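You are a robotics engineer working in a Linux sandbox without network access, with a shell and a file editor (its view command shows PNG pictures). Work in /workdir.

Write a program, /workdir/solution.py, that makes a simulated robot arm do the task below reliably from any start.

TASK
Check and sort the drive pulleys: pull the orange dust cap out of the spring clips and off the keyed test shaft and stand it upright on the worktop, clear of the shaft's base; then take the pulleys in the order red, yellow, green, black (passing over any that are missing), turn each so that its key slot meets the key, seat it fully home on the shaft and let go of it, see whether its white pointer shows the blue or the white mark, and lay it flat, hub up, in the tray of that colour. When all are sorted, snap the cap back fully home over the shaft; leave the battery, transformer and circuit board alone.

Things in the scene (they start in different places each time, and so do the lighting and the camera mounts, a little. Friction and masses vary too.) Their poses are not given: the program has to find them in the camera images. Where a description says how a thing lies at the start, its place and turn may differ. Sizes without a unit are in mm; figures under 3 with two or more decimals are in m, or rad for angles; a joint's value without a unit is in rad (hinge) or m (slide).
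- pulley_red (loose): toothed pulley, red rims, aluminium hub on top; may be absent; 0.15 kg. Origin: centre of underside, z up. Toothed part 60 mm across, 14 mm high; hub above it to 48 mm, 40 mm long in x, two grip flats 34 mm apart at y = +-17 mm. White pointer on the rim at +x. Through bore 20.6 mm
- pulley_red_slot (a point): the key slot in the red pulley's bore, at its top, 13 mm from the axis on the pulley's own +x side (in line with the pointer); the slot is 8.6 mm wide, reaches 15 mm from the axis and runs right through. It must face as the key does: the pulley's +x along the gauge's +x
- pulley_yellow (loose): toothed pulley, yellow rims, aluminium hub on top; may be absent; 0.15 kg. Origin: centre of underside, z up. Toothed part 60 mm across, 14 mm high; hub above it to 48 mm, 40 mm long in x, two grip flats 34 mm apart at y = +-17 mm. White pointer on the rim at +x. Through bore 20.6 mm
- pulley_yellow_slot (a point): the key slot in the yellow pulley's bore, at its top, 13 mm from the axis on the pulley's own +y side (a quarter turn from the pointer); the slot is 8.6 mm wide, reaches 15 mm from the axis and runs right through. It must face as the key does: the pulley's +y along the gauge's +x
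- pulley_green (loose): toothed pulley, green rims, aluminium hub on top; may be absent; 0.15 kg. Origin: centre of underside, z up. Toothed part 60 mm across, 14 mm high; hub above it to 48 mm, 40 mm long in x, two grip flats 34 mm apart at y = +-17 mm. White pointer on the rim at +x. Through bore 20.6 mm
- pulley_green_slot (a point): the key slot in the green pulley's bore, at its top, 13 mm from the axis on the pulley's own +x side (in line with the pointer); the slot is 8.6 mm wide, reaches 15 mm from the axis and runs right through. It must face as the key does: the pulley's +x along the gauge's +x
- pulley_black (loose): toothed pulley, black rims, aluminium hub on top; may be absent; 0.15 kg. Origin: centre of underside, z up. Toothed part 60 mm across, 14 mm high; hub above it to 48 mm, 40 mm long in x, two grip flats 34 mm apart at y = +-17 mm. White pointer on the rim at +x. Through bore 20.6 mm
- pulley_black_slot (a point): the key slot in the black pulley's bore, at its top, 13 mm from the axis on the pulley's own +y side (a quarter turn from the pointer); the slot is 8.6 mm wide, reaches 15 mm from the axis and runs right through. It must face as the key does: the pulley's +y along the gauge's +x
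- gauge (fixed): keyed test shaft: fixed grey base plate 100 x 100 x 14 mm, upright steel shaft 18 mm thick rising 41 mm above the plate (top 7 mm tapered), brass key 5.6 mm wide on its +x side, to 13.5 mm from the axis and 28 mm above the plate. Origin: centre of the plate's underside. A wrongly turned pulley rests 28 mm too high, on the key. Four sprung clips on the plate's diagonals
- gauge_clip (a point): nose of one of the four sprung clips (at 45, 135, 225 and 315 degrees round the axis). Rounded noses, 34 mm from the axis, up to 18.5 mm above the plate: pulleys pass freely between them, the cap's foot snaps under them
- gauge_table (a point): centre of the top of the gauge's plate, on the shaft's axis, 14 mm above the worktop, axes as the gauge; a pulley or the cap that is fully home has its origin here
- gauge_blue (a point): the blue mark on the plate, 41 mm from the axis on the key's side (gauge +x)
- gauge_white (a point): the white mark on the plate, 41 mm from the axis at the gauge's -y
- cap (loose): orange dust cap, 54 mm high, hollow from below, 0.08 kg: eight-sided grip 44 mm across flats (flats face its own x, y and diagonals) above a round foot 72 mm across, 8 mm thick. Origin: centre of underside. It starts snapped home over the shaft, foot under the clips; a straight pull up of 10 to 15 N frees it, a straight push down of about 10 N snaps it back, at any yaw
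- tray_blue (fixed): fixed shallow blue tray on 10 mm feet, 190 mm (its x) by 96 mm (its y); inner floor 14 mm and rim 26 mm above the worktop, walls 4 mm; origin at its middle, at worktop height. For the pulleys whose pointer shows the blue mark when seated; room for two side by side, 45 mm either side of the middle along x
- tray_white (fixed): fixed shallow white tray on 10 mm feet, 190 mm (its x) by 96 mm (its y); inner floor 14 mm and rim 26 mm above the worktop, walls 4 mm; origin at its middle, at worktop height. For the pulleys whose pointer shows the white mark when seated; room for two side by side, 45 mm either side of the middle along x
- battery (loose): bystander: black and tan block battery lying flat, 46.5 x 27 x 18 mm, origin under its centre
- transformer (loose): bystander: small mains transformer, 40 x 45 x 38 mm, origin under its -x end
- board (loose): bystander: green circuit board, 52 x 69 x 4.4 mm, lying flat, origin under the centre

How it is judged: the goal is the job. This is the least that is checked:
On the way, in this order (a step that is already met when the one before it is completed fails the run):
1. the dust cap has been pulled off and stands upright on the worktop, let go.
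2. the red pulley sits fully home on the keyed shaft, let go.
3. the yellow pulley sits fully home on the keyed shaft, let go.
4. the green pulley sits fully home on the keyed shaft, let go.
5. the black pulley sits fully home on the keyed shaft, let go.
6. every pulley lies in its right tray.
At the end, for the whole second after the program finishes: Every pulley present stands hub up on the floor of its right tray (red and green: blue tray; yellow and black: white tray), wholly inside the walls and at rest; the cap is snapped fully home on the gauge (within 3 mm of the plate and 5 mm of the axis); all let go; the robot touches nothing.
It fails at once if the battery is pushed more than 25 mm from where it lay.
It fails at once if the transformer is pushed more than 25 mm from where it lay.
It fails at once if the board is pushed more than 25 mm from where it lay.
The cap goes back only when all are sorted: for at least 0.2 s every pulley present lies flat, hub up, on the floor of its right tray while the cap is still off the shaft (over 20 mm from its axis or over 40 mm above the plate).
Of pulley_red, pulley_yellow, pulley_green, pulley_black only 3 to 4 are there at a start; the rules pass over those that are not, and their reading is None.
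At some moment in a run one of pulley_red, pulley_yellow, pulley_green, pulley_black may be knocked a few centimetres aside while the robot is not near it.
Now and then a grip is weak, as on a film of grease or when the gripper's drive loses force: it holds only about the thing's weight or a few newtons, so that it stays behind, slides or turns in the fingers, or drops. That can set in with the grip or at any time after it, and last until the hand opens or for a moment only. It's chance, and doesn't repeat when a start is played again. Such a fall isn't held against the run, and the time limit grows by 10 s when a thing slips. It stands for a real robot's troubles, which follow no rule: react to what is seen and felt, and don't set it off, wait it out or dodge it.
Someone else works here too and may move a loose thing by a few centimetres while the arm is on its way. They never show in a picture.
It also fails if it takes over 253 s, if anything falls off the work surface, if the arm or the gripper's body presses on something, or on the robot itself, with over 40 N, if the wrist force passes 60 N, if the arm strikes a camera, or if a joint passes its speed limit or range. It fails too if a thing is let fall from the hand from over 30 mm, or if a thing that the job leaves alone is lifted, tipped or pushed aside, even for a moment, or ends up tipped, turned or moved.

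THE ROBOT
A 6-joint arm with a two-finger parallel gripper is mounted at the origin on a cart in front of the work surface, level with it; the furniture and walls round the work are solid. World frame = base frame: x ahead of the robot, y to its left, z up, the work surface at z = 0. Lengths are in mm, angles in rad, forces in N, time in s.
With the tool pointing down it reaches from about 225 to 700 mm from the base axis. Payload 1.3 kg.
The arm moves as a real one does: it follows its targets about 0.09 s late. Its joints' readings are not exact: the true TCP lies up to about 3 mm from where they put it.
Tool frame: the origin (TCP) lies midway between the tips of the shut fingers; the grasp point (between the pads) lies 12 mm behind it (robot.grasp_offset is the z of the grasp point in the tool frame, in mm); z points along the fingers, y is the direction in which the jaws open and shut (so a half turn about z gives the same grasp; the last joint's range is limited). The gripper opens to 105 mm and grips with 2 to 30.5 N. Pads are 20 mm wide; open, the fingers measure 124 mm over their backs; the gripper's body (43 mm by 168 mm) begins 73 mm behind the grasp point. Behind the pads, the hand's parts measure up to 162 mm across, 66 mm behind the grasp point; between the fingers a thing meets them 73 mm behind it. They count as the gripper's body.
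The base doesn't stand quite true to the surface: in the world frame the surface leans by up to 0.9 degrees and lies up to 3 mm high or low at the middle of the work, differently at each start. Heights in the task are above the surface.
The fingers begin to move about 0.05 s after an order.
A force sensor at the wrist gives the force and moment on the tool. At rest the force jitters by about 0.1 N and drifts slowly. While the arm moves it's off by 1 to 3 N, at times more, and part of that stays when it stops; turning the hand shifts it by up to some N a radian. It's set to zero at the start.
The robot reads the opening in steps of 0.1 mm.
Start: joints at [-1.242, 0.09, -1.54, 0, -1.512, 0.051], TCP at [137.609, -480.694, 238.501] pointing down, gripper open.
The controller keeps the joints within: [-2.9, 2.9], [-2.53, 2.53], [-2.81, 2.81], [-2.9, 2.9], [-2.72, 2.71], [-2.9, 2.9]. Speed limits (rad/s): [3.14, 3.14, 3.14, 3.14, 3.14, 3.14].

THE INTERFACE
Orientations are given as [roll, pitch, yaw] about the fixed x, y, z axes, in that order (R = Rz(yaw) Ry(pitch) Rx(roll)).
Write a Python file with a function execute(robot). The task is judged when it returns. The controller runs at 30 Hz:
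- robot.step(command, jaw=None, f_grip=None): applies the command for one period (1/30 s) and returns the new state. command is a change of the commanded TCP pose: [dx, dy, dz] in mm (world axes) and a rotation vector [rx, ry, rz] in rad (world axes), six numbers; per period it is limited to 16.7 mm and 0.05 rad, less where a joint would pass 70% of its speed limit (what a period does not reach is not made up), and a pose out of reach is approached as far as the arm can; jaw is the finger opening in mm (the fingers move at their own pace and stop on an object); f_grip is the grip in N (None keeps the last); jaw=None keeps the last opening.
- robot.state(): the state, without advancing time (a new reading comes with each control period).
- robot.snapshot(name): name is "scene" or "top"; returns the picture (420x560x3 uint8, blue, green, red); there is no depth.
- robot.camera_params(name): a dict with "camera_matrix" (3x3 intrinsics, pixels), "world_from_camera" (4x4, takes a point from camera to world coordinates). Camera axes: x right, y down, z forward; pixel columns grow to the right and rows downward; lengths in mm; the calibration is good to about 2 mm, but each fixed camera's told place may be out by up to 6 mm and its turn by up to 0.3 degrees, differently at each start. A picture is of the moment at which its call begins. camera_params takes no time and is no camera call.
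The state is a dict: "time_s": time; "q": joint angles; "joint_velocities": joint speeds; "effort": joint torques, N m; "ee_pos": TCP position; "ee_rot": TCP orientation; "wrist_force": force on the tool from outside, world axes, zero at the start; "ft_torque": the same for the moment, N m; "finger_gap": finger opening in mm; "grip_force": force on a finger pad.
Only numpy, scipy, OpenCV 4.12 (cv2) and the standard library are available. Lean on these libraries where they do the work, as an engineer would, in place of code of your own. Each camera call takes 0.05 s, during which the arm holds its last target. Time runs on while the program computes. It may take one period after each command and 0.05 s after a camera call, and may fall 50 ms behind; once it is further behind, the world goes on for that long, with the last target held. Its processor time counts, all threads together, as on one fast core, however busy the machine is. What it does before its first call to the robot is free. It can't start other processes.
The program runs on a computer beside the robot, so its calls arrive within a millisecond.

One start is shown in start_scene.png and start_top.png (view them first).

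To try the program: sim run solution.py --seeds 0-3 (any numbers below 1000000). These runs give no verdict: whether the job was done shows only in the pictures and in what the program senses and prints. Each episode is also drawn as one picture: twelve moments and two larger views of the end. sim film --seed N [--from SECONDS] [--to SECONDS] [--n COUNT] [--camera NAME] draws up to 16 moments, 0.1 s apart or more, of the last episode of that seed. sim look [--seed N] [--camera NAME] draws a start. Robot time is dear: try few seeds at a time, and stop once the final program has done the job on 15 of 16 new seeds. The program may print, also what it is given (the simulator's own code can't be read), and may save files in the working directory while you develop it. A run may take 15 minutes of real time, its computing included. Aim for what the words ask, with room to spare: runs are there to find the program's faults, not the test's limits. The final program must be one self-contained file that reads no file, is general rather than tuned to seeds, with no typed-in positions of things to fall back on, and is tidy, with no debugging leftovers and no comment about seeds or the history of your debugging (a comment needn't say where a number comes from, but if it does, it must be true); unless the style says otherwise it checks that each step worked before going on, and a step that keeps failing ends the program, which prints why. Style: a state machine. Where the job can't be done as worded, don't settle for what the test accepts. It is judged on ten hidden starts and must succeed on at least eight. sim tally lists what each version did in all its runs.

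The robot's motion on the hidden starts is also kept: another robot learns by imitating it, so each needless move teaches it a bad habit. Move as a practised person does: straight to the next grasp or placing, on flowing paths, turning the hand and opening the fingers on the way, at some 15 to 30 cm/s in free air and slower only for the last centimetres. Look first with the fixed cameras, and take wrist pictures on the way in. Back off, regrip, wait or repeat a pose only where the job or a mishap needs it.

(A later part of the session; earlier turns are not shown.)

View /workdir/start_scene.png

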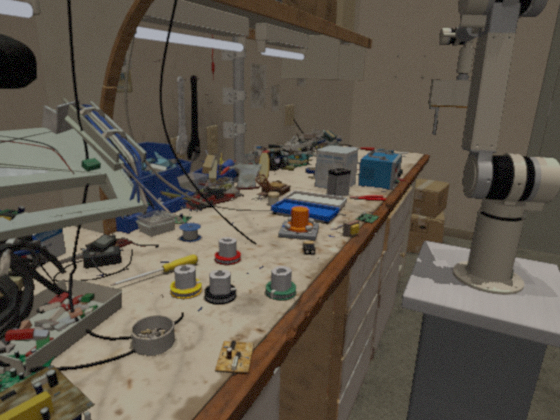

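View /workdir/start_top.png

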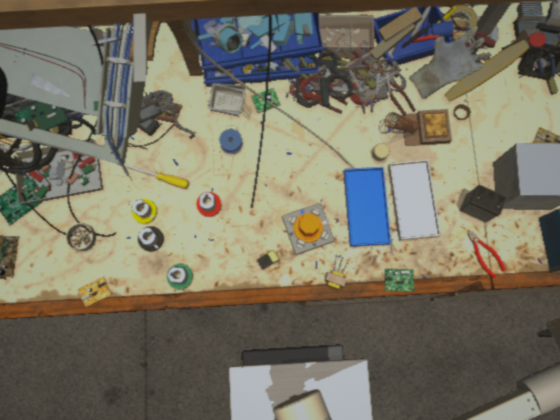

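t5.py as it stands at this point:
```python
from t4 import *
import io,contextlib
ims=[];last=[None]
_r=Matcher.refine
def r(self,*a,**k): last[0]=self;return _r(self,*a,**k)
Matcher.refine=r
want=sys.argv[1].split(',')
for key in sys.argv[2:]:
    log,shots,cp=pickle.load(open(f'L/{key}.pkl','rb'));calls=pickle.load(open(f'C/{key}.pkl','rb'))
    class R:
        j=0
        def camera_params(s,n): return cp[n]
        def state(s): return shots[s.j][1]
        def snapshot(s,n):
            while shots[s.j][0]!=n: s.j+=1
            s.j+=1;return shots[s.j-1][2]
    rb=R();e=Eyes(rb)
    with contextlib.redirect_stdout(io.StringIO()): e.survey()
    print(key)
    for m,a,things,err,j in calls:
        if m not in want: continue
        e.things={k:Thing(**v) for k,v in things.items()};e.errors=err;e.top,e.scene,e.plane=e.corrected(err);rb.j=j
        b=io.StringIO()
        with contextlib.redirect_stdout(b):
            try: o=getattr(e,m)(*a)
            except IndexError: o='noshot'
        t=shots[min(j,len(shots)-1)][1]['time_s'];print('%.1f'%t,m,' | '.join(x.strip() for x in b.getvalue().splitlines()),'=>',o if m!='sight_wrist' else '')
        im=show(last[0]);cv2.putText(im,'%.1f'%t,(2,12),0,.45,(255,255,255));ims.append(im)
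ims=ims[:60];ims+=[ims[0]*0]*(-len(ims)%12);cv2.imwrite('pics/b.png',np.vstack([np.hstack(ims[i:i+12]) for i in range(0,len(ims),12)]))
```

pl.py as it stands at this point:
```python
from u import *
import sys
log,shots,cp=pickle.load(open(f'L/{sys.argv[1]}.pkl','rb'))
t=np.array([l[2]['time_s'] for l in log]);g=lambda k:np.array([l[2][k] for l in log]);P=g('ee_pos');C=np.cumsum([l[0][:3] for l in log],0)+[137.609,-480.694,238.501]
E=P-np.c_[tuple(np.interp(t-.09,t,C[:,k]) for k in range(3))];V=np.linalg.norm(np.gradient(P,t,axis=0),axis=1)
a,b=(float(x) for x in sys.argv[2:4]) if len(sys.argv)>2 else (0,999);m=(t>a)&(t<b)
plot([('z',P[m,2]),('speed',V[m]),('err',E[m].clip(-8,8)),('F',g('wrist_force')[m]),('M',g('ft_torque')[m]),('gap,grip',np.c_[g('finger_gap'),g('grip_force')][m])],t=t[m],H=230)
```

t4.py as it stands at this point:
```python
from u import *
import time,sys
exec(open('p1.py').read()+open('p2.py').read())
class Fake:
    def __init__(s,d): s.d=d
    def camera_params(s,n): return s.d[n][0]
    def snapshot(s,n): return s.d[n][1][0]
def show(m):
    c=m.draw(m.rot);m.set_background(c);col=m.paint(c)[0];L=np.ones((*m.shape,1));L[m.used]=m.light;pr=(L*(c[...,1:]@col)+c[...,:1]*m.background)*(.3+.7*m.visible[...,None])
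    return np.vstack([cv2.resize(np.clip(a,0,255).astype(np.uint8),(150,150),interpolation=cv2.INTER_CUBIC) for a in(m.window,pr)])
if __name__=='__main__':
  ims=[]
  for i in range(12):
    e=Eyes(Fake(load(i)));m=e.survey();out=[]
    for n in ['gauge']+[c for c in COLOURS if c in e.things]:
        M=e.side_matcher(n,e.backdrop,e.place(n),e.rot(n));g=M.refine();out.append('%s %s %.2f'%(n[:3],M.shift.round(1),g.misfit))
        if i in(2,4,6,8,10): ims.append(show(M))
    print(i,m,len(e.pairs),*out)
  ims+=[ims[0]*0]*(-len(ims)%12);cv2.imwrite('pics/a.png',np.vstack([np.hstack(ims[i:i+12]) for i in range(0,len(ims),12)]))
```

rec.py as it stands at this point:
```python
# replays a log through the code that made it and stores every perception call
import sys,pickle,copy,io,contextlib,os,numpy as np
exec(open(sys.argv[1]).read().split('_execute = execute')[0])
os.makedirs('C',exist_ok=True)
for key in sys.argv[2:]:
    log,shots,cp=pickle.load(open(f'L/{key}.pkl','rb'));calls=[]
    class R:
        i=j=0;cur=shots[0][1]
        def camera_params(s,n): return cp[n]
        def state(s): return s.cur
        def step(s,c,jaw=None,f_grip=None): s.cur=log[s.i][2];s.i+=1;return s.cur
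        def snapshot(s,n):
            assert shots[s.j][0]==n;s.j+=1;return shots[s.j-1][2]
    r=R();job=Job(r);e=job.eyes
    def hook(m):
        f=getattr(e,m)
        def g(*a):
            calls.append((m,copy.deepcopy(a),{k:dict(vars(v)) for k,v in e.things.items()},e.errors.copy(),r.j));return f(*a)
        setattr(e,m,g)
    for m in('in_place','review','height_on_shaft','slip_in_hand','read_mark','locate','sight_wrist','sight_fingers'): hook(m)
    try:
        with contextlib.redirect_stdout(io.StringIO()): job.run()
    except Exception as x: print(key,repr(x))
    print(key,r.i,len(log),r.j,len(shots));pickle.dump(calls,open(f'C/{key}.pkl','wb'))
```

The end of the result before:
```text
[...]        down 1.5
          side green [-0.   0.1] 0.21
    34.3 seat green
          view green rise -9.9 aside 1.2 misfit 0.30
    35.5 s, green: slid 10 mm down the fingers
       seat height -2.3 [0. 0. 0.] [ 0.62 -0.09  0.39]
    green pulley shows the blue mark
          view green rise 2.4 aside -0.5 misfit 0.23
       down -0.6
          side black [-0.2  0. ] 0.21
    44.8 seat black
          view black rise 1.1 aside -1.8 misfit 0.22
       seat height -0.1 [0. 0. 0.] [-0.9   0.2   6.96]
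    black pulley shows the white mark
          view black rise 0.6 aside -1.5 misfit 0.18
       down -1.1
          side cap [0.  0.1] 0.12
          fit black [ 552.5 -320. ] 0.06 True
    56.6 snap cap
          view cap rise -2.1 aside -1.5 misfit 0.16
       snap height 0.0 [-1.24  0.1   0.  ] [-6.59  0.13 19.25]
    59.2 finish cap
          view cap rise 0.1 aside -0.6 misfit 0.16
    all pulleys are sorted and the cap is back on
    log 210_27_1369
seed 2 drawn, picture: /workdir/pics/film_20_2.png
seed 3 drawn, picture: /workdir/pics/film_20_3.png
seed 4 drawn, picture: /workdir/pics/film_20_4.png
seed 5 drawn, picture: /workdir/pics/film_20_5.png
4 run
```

```bash
cd /workdir; export OPENBLAS_NUM_THREADS=1; python3 rec.py dev.py 216_25_1371 215_33_1361 247_48_1345 210_27_1369;  python3 t5.py in_place,height_on_shaft,slip_in_hand,sight_fingers 210_27_1369 215_33_1361 | cut -c1-110 | head -48; grep -E 'wrist \[|^seed' o.txt | cut -c1-40|paste -sd' ' | tr -s ' '; python3 pl.py 210_27_1369 31 48
```

View /workdir/pics/b.png

View /workdir/pics/a.png

```text
216_25_1371 1917 1917 40 40
215_33_1361 AssertionError()
215_33_1361 1368 2886 29 77
247_48_1345 1436 1436 29 29
210_27_1369 1723 1723 35 35
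210_27_1369
3.1 sight_fingers fingers [ 0.2  -2.01] 0.18 => None
4.8 slip_in_hand view cap rise 0.4 aside -0.1 misfit 0.26 | swing 0.02 => (array([ 0.02, -0.07,  0.  ]), np.Fa
9.0 in_place side red [-0.2  0. ] 0.11 => True
11.7 slip_in_hand view red rise -20.4 aside 0.9 misfit 0.51 => (array([0., 0., 0.]), False)
16.3 slip_in_hand view red rise 0.3 aside -0.9 misfit 0.23 | swing 0.02 => (array([-0.43, -0.3 , -0.  ]), np.F
20.8 in_place side yellow [ 0.1 -0.3] 0.08 => True
24.0 slip_in_hand view yellow rise 0.6 aside -0.3 misfit 0.36 | swing 0.02 => (array([ 0.08, -0.17,  0.  ]), n
28.6 slip_in_hand view yellow rise -0.4 aside -0.8 misfit 0.33 | swing 0.02 => (array([ 0.28, -0.41, -0.  ]), 
33.2 in_place side green [-0.   0.1] 0.21 => True
35.5 slip_in_hand view green rise -9.9 aside 1.2 misfit 0.30 | swing -0.05 => (array([ 0.57,  0.34, -9.87]), n
40.0 slip_in_hand view green rise 2.4 aside -0.5 misfit 0.23 | swing -0.16 => (array([-0.25, -0.17, -0.  ]), n
43.6 in_place side black [-0.2  0. ] 0.21 => True
47.0 slip_in_hand view black rise 1.1 aside -1.8 misfit 0.22 | swing 0.01 => (array([-0.89,  0.66,  0.  ]), np
51.6 slip_in_hand view black rise 0.6 aside -1.5 misfit 0.18 | swing 0.02 => (array([-0.52,  0.75, -0.  ]), np
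55.4 in_place side cap [0.  0.1] 0.12 => True
57.4 slip_in_hand view cap rise -2.1 aside -1.5 misfit 0.16 | swing -0.05 => (array([-0.3 ,  0.84,  0.  ]), np
59.9 height_on_shaft view cap rise 0.1 aside -0.6 misfit 0.16 => 0.10539580521477336
215_33_1361
2.6 sight_fingers fingers [ 0.82 -2.04] 0.07 => None
4.3 slip_in_hand view cap rise -0.6 aside -1.9 misfit 0.13 | swing 0.02 => (array([-0.06, -1.16,  0.01]), np.F
8.4 in_place side red [-0.1  0.6] 0.16 => True
10.9 slip_in_hand view red rise 0.1 aside -1.3 misfit 0.22 | swing 0.04 => (array([-0.75, -0.17,  0.  ]), np.F
15.5 slip_in_hand view red rise 0.7 aside -0.1 misfit 0.16 | swing -0.00 => (array([-0.05, -0.02, -0.  ]), np.
19.8 in_place side yellow [0.4 4.4] 0.41 => False
24.4 slip_in_hand view yellow rise 0.1 aside -0.5 misfit 0.31 | swing 0.06 => (array([ 0.08, -0.3 ,  0.  ]), n
29.1 slip_in_hand view yellow rise -1.1 aside -1.2 misfit 0.26 | swing 0.05 => (array([ 0.24, -0.66,  0.  ]), 
34.1 in_place side green [ 0.1 -3.7] 0.22 => False
39.0 slip_in_hand view green rise -21.7 aside -5.0 misfit 0.31 | swing -0.04 => (array([ -1.61,   2.71, -21.71
41.4 height_on_shaft view green rise 41.3 aside -1.7 misfit 0.39 => 41.306285762550516
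42.1 height_on_shaft view green rise -0.1 aside 0.8 misfit 0.28 => -0.13374084449963855
44.6 slip_in_hand view green rise 0.7 aside -0.9 misfit 0.14 | swing -0.01 => (array([-0.5 , -0.19,  0.  ]), n
44.6 slip_in_hand view green rise 0.2 aside -1.0 misfit 0.19 | swing -0.01 => (array([-0.57, -0.21,  0.  ]), n
47.4 height_on_shaft view green rise 18.4 aside 0.5 misfit 0.21 => 18.407551117257572
seed 2: ran (67.62 s, 0.42 s of it while wrist [ 0.94 -0.36] 0.1 wrist [-0.83 -0.32] 0.18 wrist [-0.54 -0.27] 0.16 wrist [-0.18 -0.73] 0.2 wrist [-0.09 -0.02] 0.27 wrist [-0.12 -0.18] 0.23 wrist [-0.06 -0.09] 0.2 wrist [-0.09 0.06] 0.2 seed 3: ran (101.8 s, 0.45 s of it while wrist [ 1.45 -1.71] 0.13 wrist [-0.33 -0.39] 0.19 wrist [-0.31 -0.21] 0.22 wrist [-0.08 -0.18] 0.23 wrist [-0.05 -0.12] 0.23 wrist [-0.17 -0.05] 0.24 wrist [ 0.03 -0.09] 0.2 wrist [-0.03 -0.24] 0.18 wrist [-0.03 -0.29] 0.18 wrist [-0.01 -0.25] 0.18 wrist [-0.02 -0.26] 0.18 wrist [-0.01 -0.23] 0.18 wrist [-0.01 -0.05] 0.19 seed 4: ran (51.4 s, 0.78 s of it while wrist [0.06 2.36] 0.14 wrist [0.35 0.11] 0.18 wrist [ 0.42 -0.65] 0.2 wrist [-0.04 -0.31] 0.17 wrist [-0.07 -0.4 ] 0.23 wrist [-0.14 0.12] 0.18 seed 5: ran (61.34 s, 0.86 s of it while wrist [ 0.56 -1.08] 0.12 wrist [ 0.23 -0.07] 0.22 wrist [ 0.68 -0.96] 0.24 wrist [ 0.26 -0.54] 0.25 wrist [ 0.09 -0.25] 0.22 wrist [ 0.05 -0.13] 0.2 wrist [-0.03 0.36] 0.22 seed 2 drawn, picture: /workdir/pics/fil seed 3 drawn, picture: /workdir/pics/fil seed 4 drawn, picture: /workdir/pics/fil seed 5 drawn, picture: /workdir/pics/fil
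```

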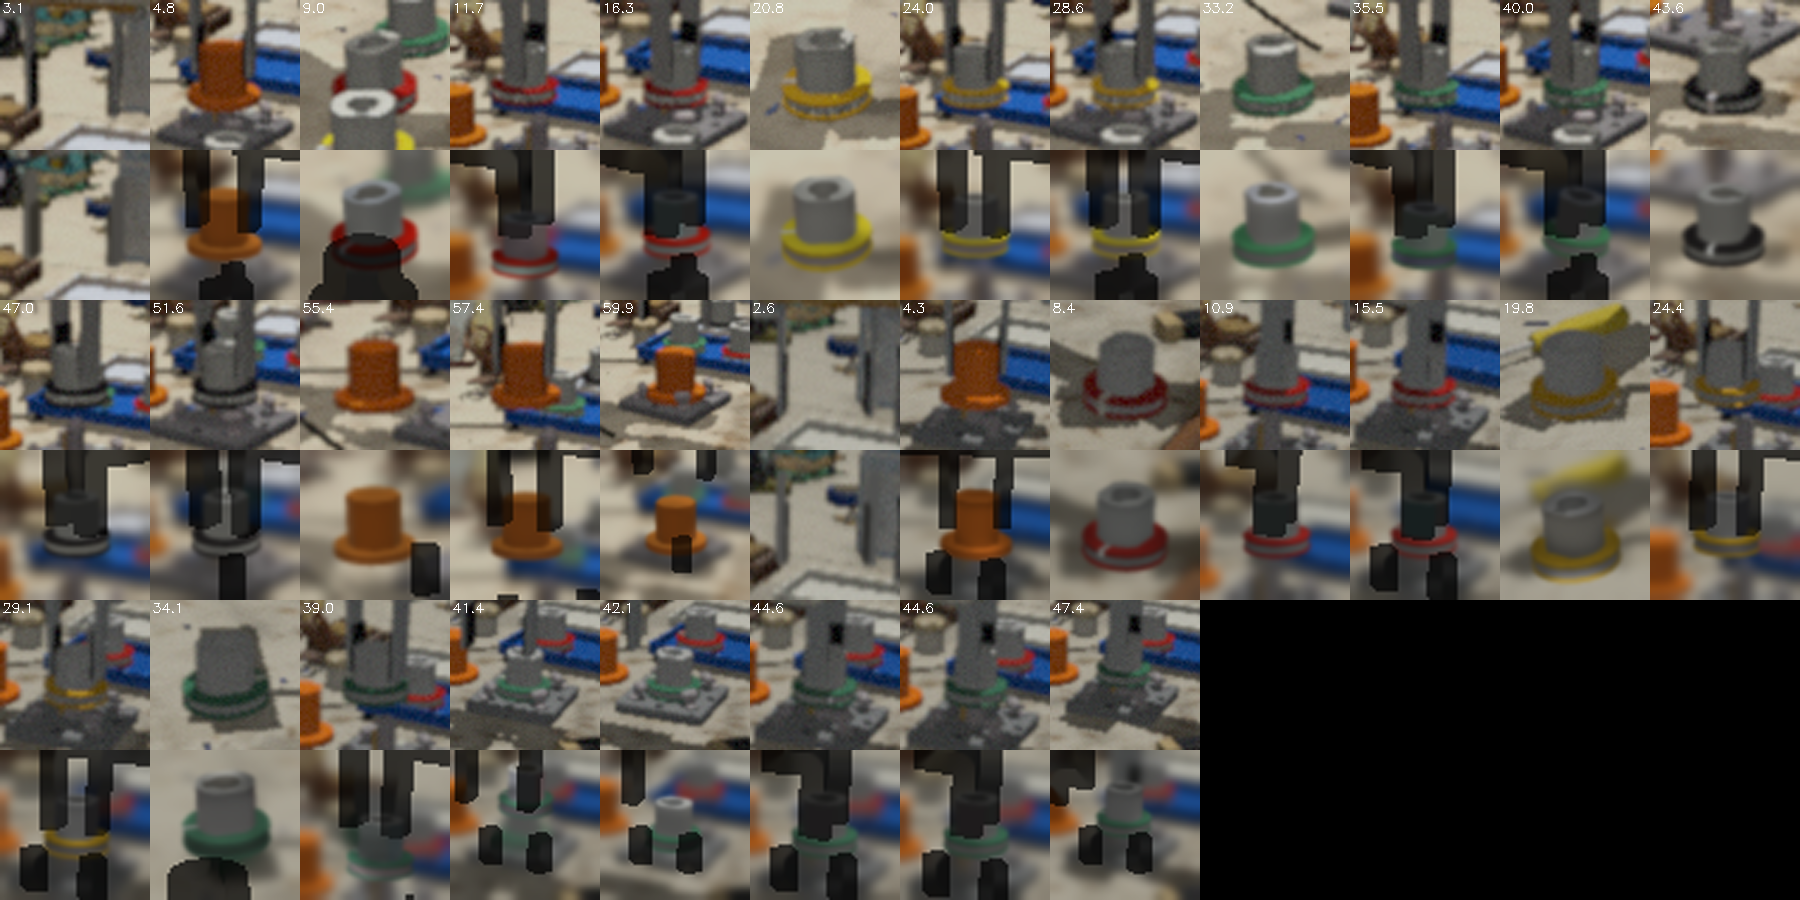

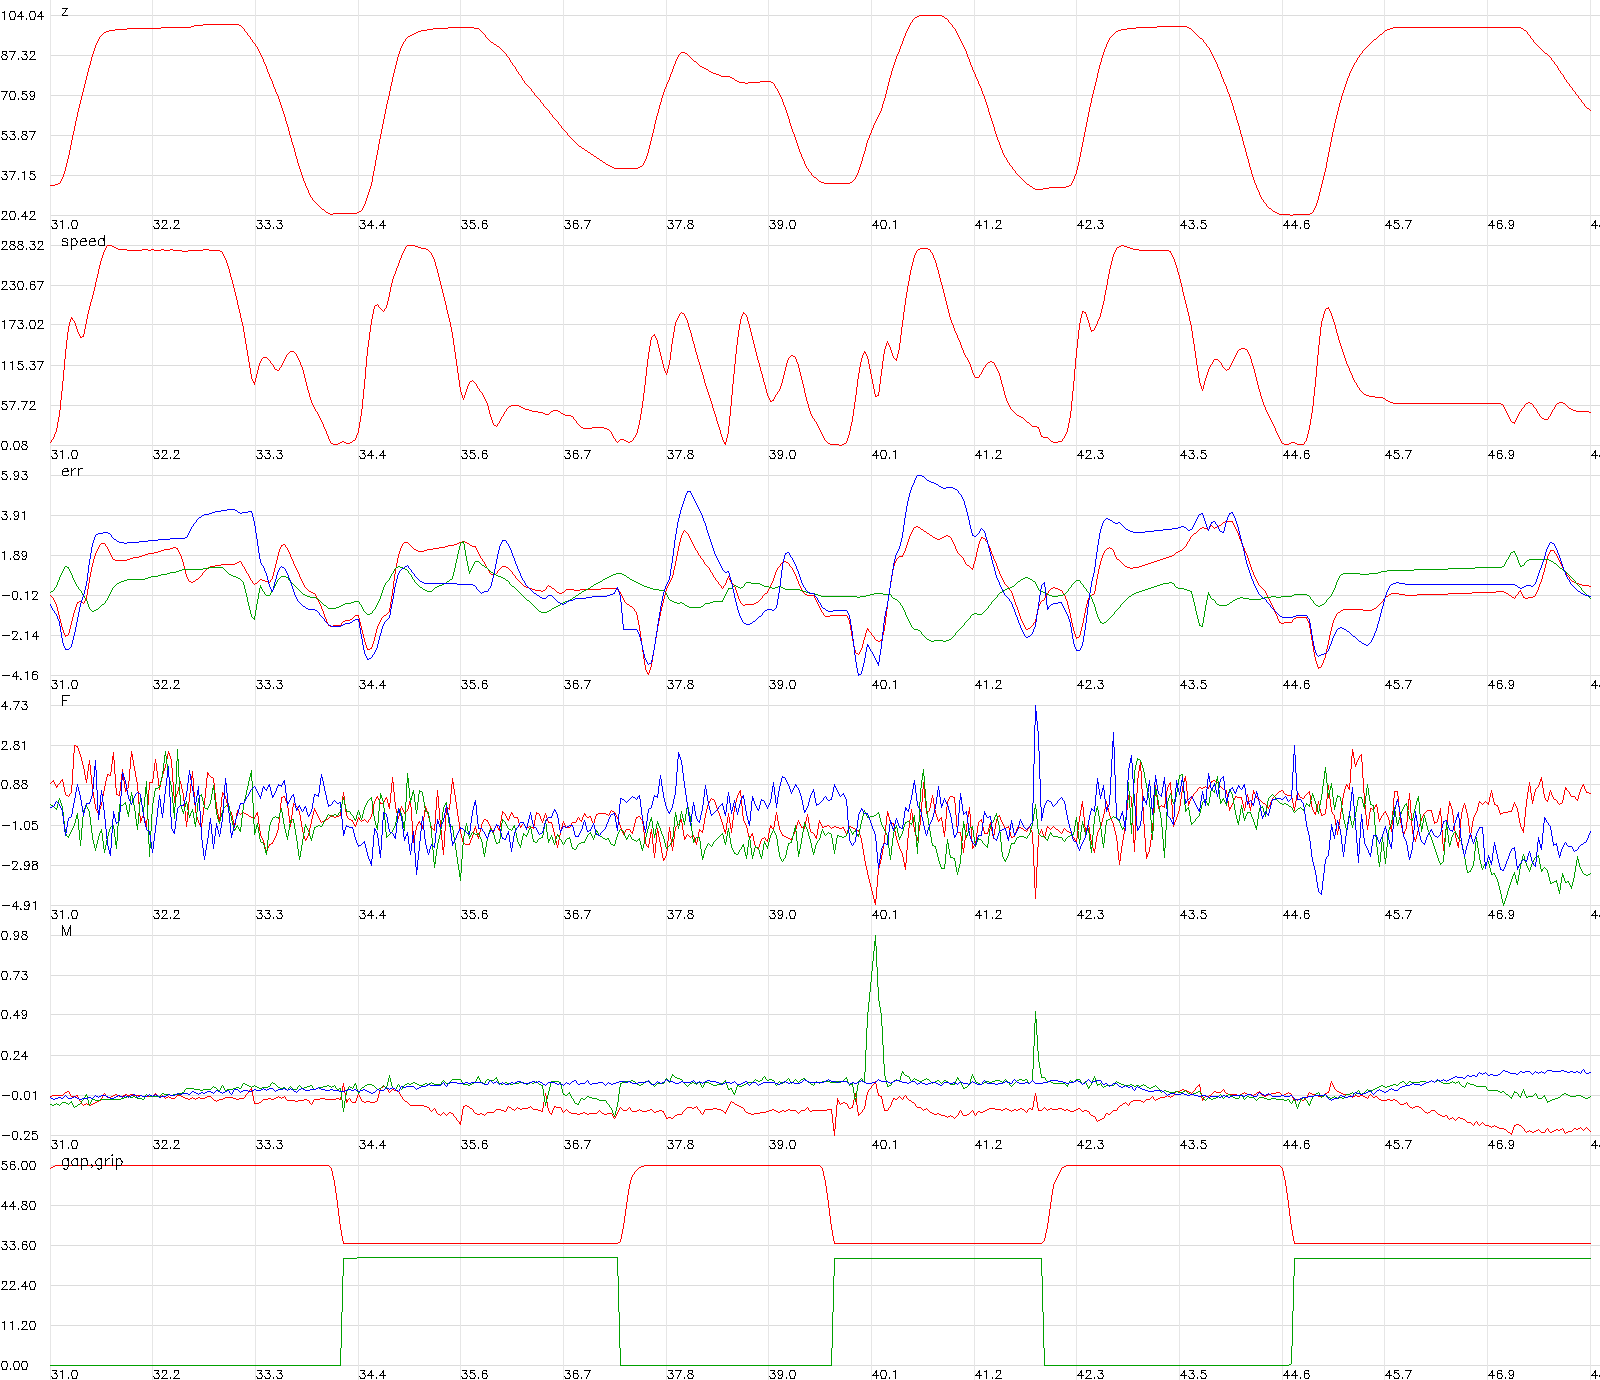

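```bash
cd /workdir; export OPENBLAS_NUM_THREADS=1; sed -i 's/def state(s): return s.cur/def state(s): return shots[s.j][1]/' rec.py; python3 rec.py dev.py 215_33_1361
cat > t6.py <<'E'
from t4 import *
import io,contextlib,glob
def crit(m,cover):
    m.set_background(cover)
    if m.used.sum()<30: return None
    col,err,w=m.paint(cover);c=cover[m.used];inside=1-c[:,0];seen=m.window[m.used]
    lum=err.mean(1);ch=((err-lum[:,None])**2).mean(1);ins=inside**2;sc=seen.mean(1)+25
    av=lambda v,w=ins:(v*w).sum()/w.sum()
    rim=c[:,[i for i,p in enumerate(m.model.paints) if p in('rim','rim side','foot side')]].sum(1)+.25*ins
    return [m.misfit(err),av(np.log1p((lum**2+ch)/18**2)),av(np.log1p((lum**2+6*ch)/18**2)),av(np.log1p((lum**2+6*ch)/sc**2/.15**2)),av(np.log1p((lum**2+6*ch)/sc**2/.15**2),rim),av(np.log1p((lum**2+16*ch)/sc**2/.3**2),rim),av((lum**2+8*ch)/sc**2,rim)*10]
res=[]
def search(self,across,down):
    if len(across)>1: return _s(self,across,down)
    cover=self.draw(self.rot);ds=np.arange(min(down)-1,max(down)+2);C=[crit(self,np.roll(cover,d,0)) for d in ds];ds=np.array([d for d,c in zip(ds,C) if c]);C=np.array([c for c in C if c])
    near=C[abs(ds)<=1].min(0);far=C[abs(ds)>=3].min(0);res.append((tag,near,far/near,ds[C.argmin(0)]))
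_s=Matcher.search;Matcher.search=search
for f in sorted(glob.glob('C/*.pkl')):
    key=f[2:-4];log,shots,cp=pickle.load(open(f'L/{key}.pkl','rb'));calls=pickle.load(open(f,'rb'))
    class R:
        j=0
        def camera_params(s,n): return cp[n]
        def state(s): return shots[s.j][1]
        def snapshot(s,n): s.j+=1;return shots[s.j-1][2]
    rb=R();e=Eyes(rb)
    with contextlib.redirect_stdout(io.StringIO()):
      e.survey()
      for m,a,things,err,j in calls:
        if m not in('in_place','height_on_shaft','slip_in_hand') or (key=='215_33_1361' and shots[j][1]['time_s']>82): continue
        e.things={k:Thing(**v) for k,v in things.items()};e.errors=err;e.top,e.scene,e.plane=e.corrected(err);rb.j=j
        tag='%s %.1f %s %s'%(key[:6],shots[j][1]['time_s'],m[:6],a[0]);getattr(e,m)(*a)
for t,n,r,d in res:
    if r.min()<1.12: print(t,n,r,d)
R=np.array([r[2] for r in res]);N=np.array([r[1] for r in res]);print(len(R),np.percentile(R,[5,10,50],axis=0),np.percentile(N,[50,90,97],axis=0),sep='\n')
E
python3 t6.py
cat > x.py <<'E'
def execute(robot):
    job=Job(robot);e,a=job.eyes,job.arm;job.survey();yaw,w=job.choose_grasp();a.jaw=66
    yaw=a.yaw+wrap(e.things['cap'].yaw-a.yaw,np.pi/4)
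    a.travel(lambda:job.above('cap',64),yaw,98,looks=[(130,e.sight_wrist),(25,e.sight_fingers)],sink=110)
    for k in range(2):
        a.slide(job.above('cap',27),120,8,yaw=yaw);a.wait(.3)
        if k==0: e.sight_wrist()
        z=a.force(4);a.jaw,a.grip=0,30;ax=heading(a.yaw+np.pi/2)
        for i in range(35): a.step(jump=ax*.06*((a.force()-z)@ax))
        print('LAT',ax[:2],'%.2f'%((a.tcp-job.above('cap',27))@ax),'F %.2f'%((a.force(3)-z)@ax),a.gap);a.open(66)
        if k==0: yaw+=np.pi/2;a.travel(lambda:job.above('cap',64),yaw,85,a.tcp[2]+29)
    b=e.on_worktop(job.rests['cap']);a.travel(lambda:b+14*Z,yaw,90,a.tcp[2]+29,sink=30);a.jaw=20;a.slide(b+8*Z,30,8,end_speed=12);a.slide(b-8*Z,12,2.5);print('TOUCH %.2f'%(a.tcp-b)[2],b);a.ease_off();a.rise(20,100,20)
E
cat full.py x.py > dev2.py; sim run dev2.py --seeds 3-8 | grep -E 'LAT|TOUCH|fingers|^seed.*ran'
```

```text
215_33_1361 GiveUp('too many tries with cap; last, it is not seen fully home')
215_33_1361 2886 2886 77 77
210_27 11.7 slip_i red [0.55 0.45 0.92 1.19 1.45 1.09 1.55] [0.9  1.94 1.82 1.79 1.58 1.72 2.56] [ 9 -1 -1 -1 -1 -1 -1]
210_27 24.0 slip_i yellow [0.44 0.22 0.47 0.54 0.87 0.63 0.65] [1.03 2.63 2.7  2.76 2.07 2.35 4.77] [-1  0  0  0  0  0  0]
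210_27 35.5 slip_i green [0.34 0.3  0.42 0.58 0.81 0.48 0.5 ] [0.9  1.55 2.21 2.06 1.59 1.89 1.99] [ 8  0  0  0  0  0 -1]
215_33 19.8 in_pla yellow [0.3  0.18 0.3  0.43 0.62 0.38 0.29] [0.82 2.3  2.82 2.39 2.29 3.01 6.68] [7 0 0 0 0 0 0]
215_33 34.1 in_pla green [0.24 0.19 0.24 0.4  0.61 0.32 0.29] [0.82 1.36 1.46 1.4  1.28 1.5  1.58] [-7  0  0  0  0  0  0]
215_33 39.0 slip_i green [0.27 0.15 0.21 0.39 0.59 0.32 0.3 ] [1.   3.11 3.71 2.98 2.22 2.89 4.4 ] [ 9 -1 -1 -1 -1 -1 -1]
215_33 41.4 height green [0.47 0.11 0.15 0.17 0.26 0.12 0.1 ] [0.86 3.65 4.3  3.96 3.27 4.72 6.46] [-14   0   0   0   0   0   0]
215_33 70.1 height cap [0.41 0.17 0.37 0.65 0.75 0.51 0.44] [0.97 2.33 2.15 1.65 1.34 1.49 4.45] [-2  1  1  1  0  0  1]
215_33 75.6 height cap [0.41 0.18 0.37 0.64 0.71 0.47 0.41] [0.98 2.31 2.2  1.7  1.45 1.65 4.72] [-2  1  1  1  0  0  0]
215_33 81.0 height cap [0.4  0.17 0.37 0.63 0.72 0.48 0.42] [0.97 2.29 2.17 1.69 1.41 1.6  4.64] [-2  1  1  1  0  0  0]
216_25 4.3 slip_i cap [0.62 0.83 1.45 1.42 1.34 1.05 2.2 ] [0.23 0.2  0.25 0.3  0.35 0.3  0.12] [9 9 9 9 8 8 8]
216_25 10.6 in_pla red [0.51 0.73 1.2  1.26 1.64 1.25 2.66] [0.9  0.87 0.84 0.84 0.9  0.9  0.83] [ 2 -3 -3 -3 -3 -3 -3]
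216_25 44.8 slip_i green [0.2  0.23 0.32 0.49 0.67 0.38 0.46] [2.17 1.71 1.73 1.53 1.2  1.24 1.09] [0 0 0 0 0 0 0]
250_48 4.3 slip_i cap [0.26 0.28 0.62 0.83 0.81 0.55 0.52] [2.73 1.12 1.16 1.12 1.67 1.95 3.18] [0 2 0 0 0 0 0]
250_48 7.5 in_pla red [0.2  0.28 0.39 0.57 0.93 0.57 0.8 ] [2.14 1.26 1.3  1.21 0.87 0.89 0.92] [ 0 -1  0 -1  5  5  7]
250_48 15.0 slip_i red [0.19 0.29 0.52 0.76 0.94 0.63 0.83] [2.27 1.31 1.37 1.33 0.99 1.04 0.94] [0 0 0 0 5 0 6]
250_48 46.8 in_pla green [0.16 0.11 0.18 0.19 0.4  0.25 0.26] [1.68 2.18 1.84 1.92 1.02 0.87 0.78] [0 0 0 0 0 6 6]
250_48 49.9 in_pla green [0.21 0.17 0.25 0.32 0.64 0.37 0.41] [1.   1.41 1.26 1.18 0.67 0.62 0.57] [0 0 0 0 6 6 6]
250_48 53.0 in_pla green [0.22 0.17 0.25 0.31 0.61 0.36 0.41] [1.02 1.37 1.25 1.18 0.68 0.62 0.54] [0 0 1 1 6 6 6]
250_48 56.2 in_pla green [0.2  0.16 0.24 0.3  0.61 0.37 0.44] [1.05 1.46 1.3  1.22 0.69 0.62 0.51] [0 0 0 0 6 6 6]
250_48 59.3 in_pla green [0.22 0.18 0.26 0.33 0.65 0.38 0.49] [0.96 1.36 1.28 1.21 0.68 0.64 0.53] [-5  0  0  0  6  6  7]
250_48 62.4 in_pla green [0.21 0.16 0.23 0.29 0.58 0.34 0.42] [1.02 1.46 1.35 1.28 0.75 0.71 0.6 ] [0 0 0 0 6 6 7]
250_48 65.6 in_pla green [0.22 0.17 0.24 0.31 0.6  0.36 0.46] [0.95 1.47 1.38 1.31 0.78 0.72 0.56] [-5  0  0  0  6  7  7]
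97
[[0.9  1.19 1.24 1.17 0.73 0.7  0.57]
 [0.97 1.27 1.3  1.25 1.01 0.98 0.93]
 [2.12 2.26 2.13 1.83 1.67 1.88 3.  ]]
[[0.21 0.2  0.35 0.45 0.65 0.38 0.41]
 [0.35 0.3  0.59 0.84 0.98 0.7  0.81]
 [0.48 0.34 0.71 0.95 1.2  0.9  1.32]]
seed 3: ran (13.3 s, 0.52 s of it while the program computed)
          fingers [ 0.8  -1.89] 0.09
    LAT [0.89100653 0.45399049] 0.52 F -0.32 44.00000000000001
    LAT [-0.45393213  0.89103626] 0.40 F -0.59 43.8
    TOUCH 0.74 [602.5        -65.          -2.97926247]
seed 4: ran (13.26 s, 0.41 s of it while the program computed)
          fingers [-0.09 -0.69] 0.12
    LAT [0.99862953 0.05233598] 0.39 F -0.01 43.8
    LAT [-0.05227212  0.99863288] 0.93 F -0.07 43.8
    TOUCH 2.53 [ 4.60000000e+02  0.00000000e+00 -1.29978933e-01]
seed 5: ran (13.4 s, 0.52 s of it while the program computed)
          fingers [ 0.11 -2.03] 0.19
    LAT [0.99452189 0.10452847] 0.01 F -0.62 44.00000000000001
    LAT [-0.10446596  0.99452846] 0.08 F 0.03 44.00000000000001
    TOUCH 0.59 [615.         -70.          -3.95646974]
seed 6: ran (13.05 s, 0.17 s of it while the program computed)
          fingers [ 0.59 -1.22] 0.11
    LAT [0.89100653 0.45399049] 0.46 F -0.13 43.9
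    LAT [-0.45393322  0.89103571] 0.31 F -0.46 43.9
    TOUCH 2.07 [657.5         -7.5         -2.86131026]
seed 7: ran (13.27 s, 0.52 s of it while the program computed)
          fingers [-0.25 -1.04] 0.16
    LAT [0.9781476 0.2079117] -1.03 F 0.65 44.00000000000001
    LAT [-0.20785099  0.9781605 ] 0.30 F -0.23 44.00000000000001
    TOUCH 2.10 [587.5        -60.          -2.25924185]
seed 8: ran (13.11 s, 0.26 s of it while the program computed)
          fingers [ 0.4  -1.47] 0.12
    LAT [0.98768834 0.15643447] 0.08 F -0.43 43.9
    LAT [-0.15637437  0.98769786] -0.58 F -0.03 43.9
    TOUCH 0.23 [575.         -70.          -1.95522402]
```

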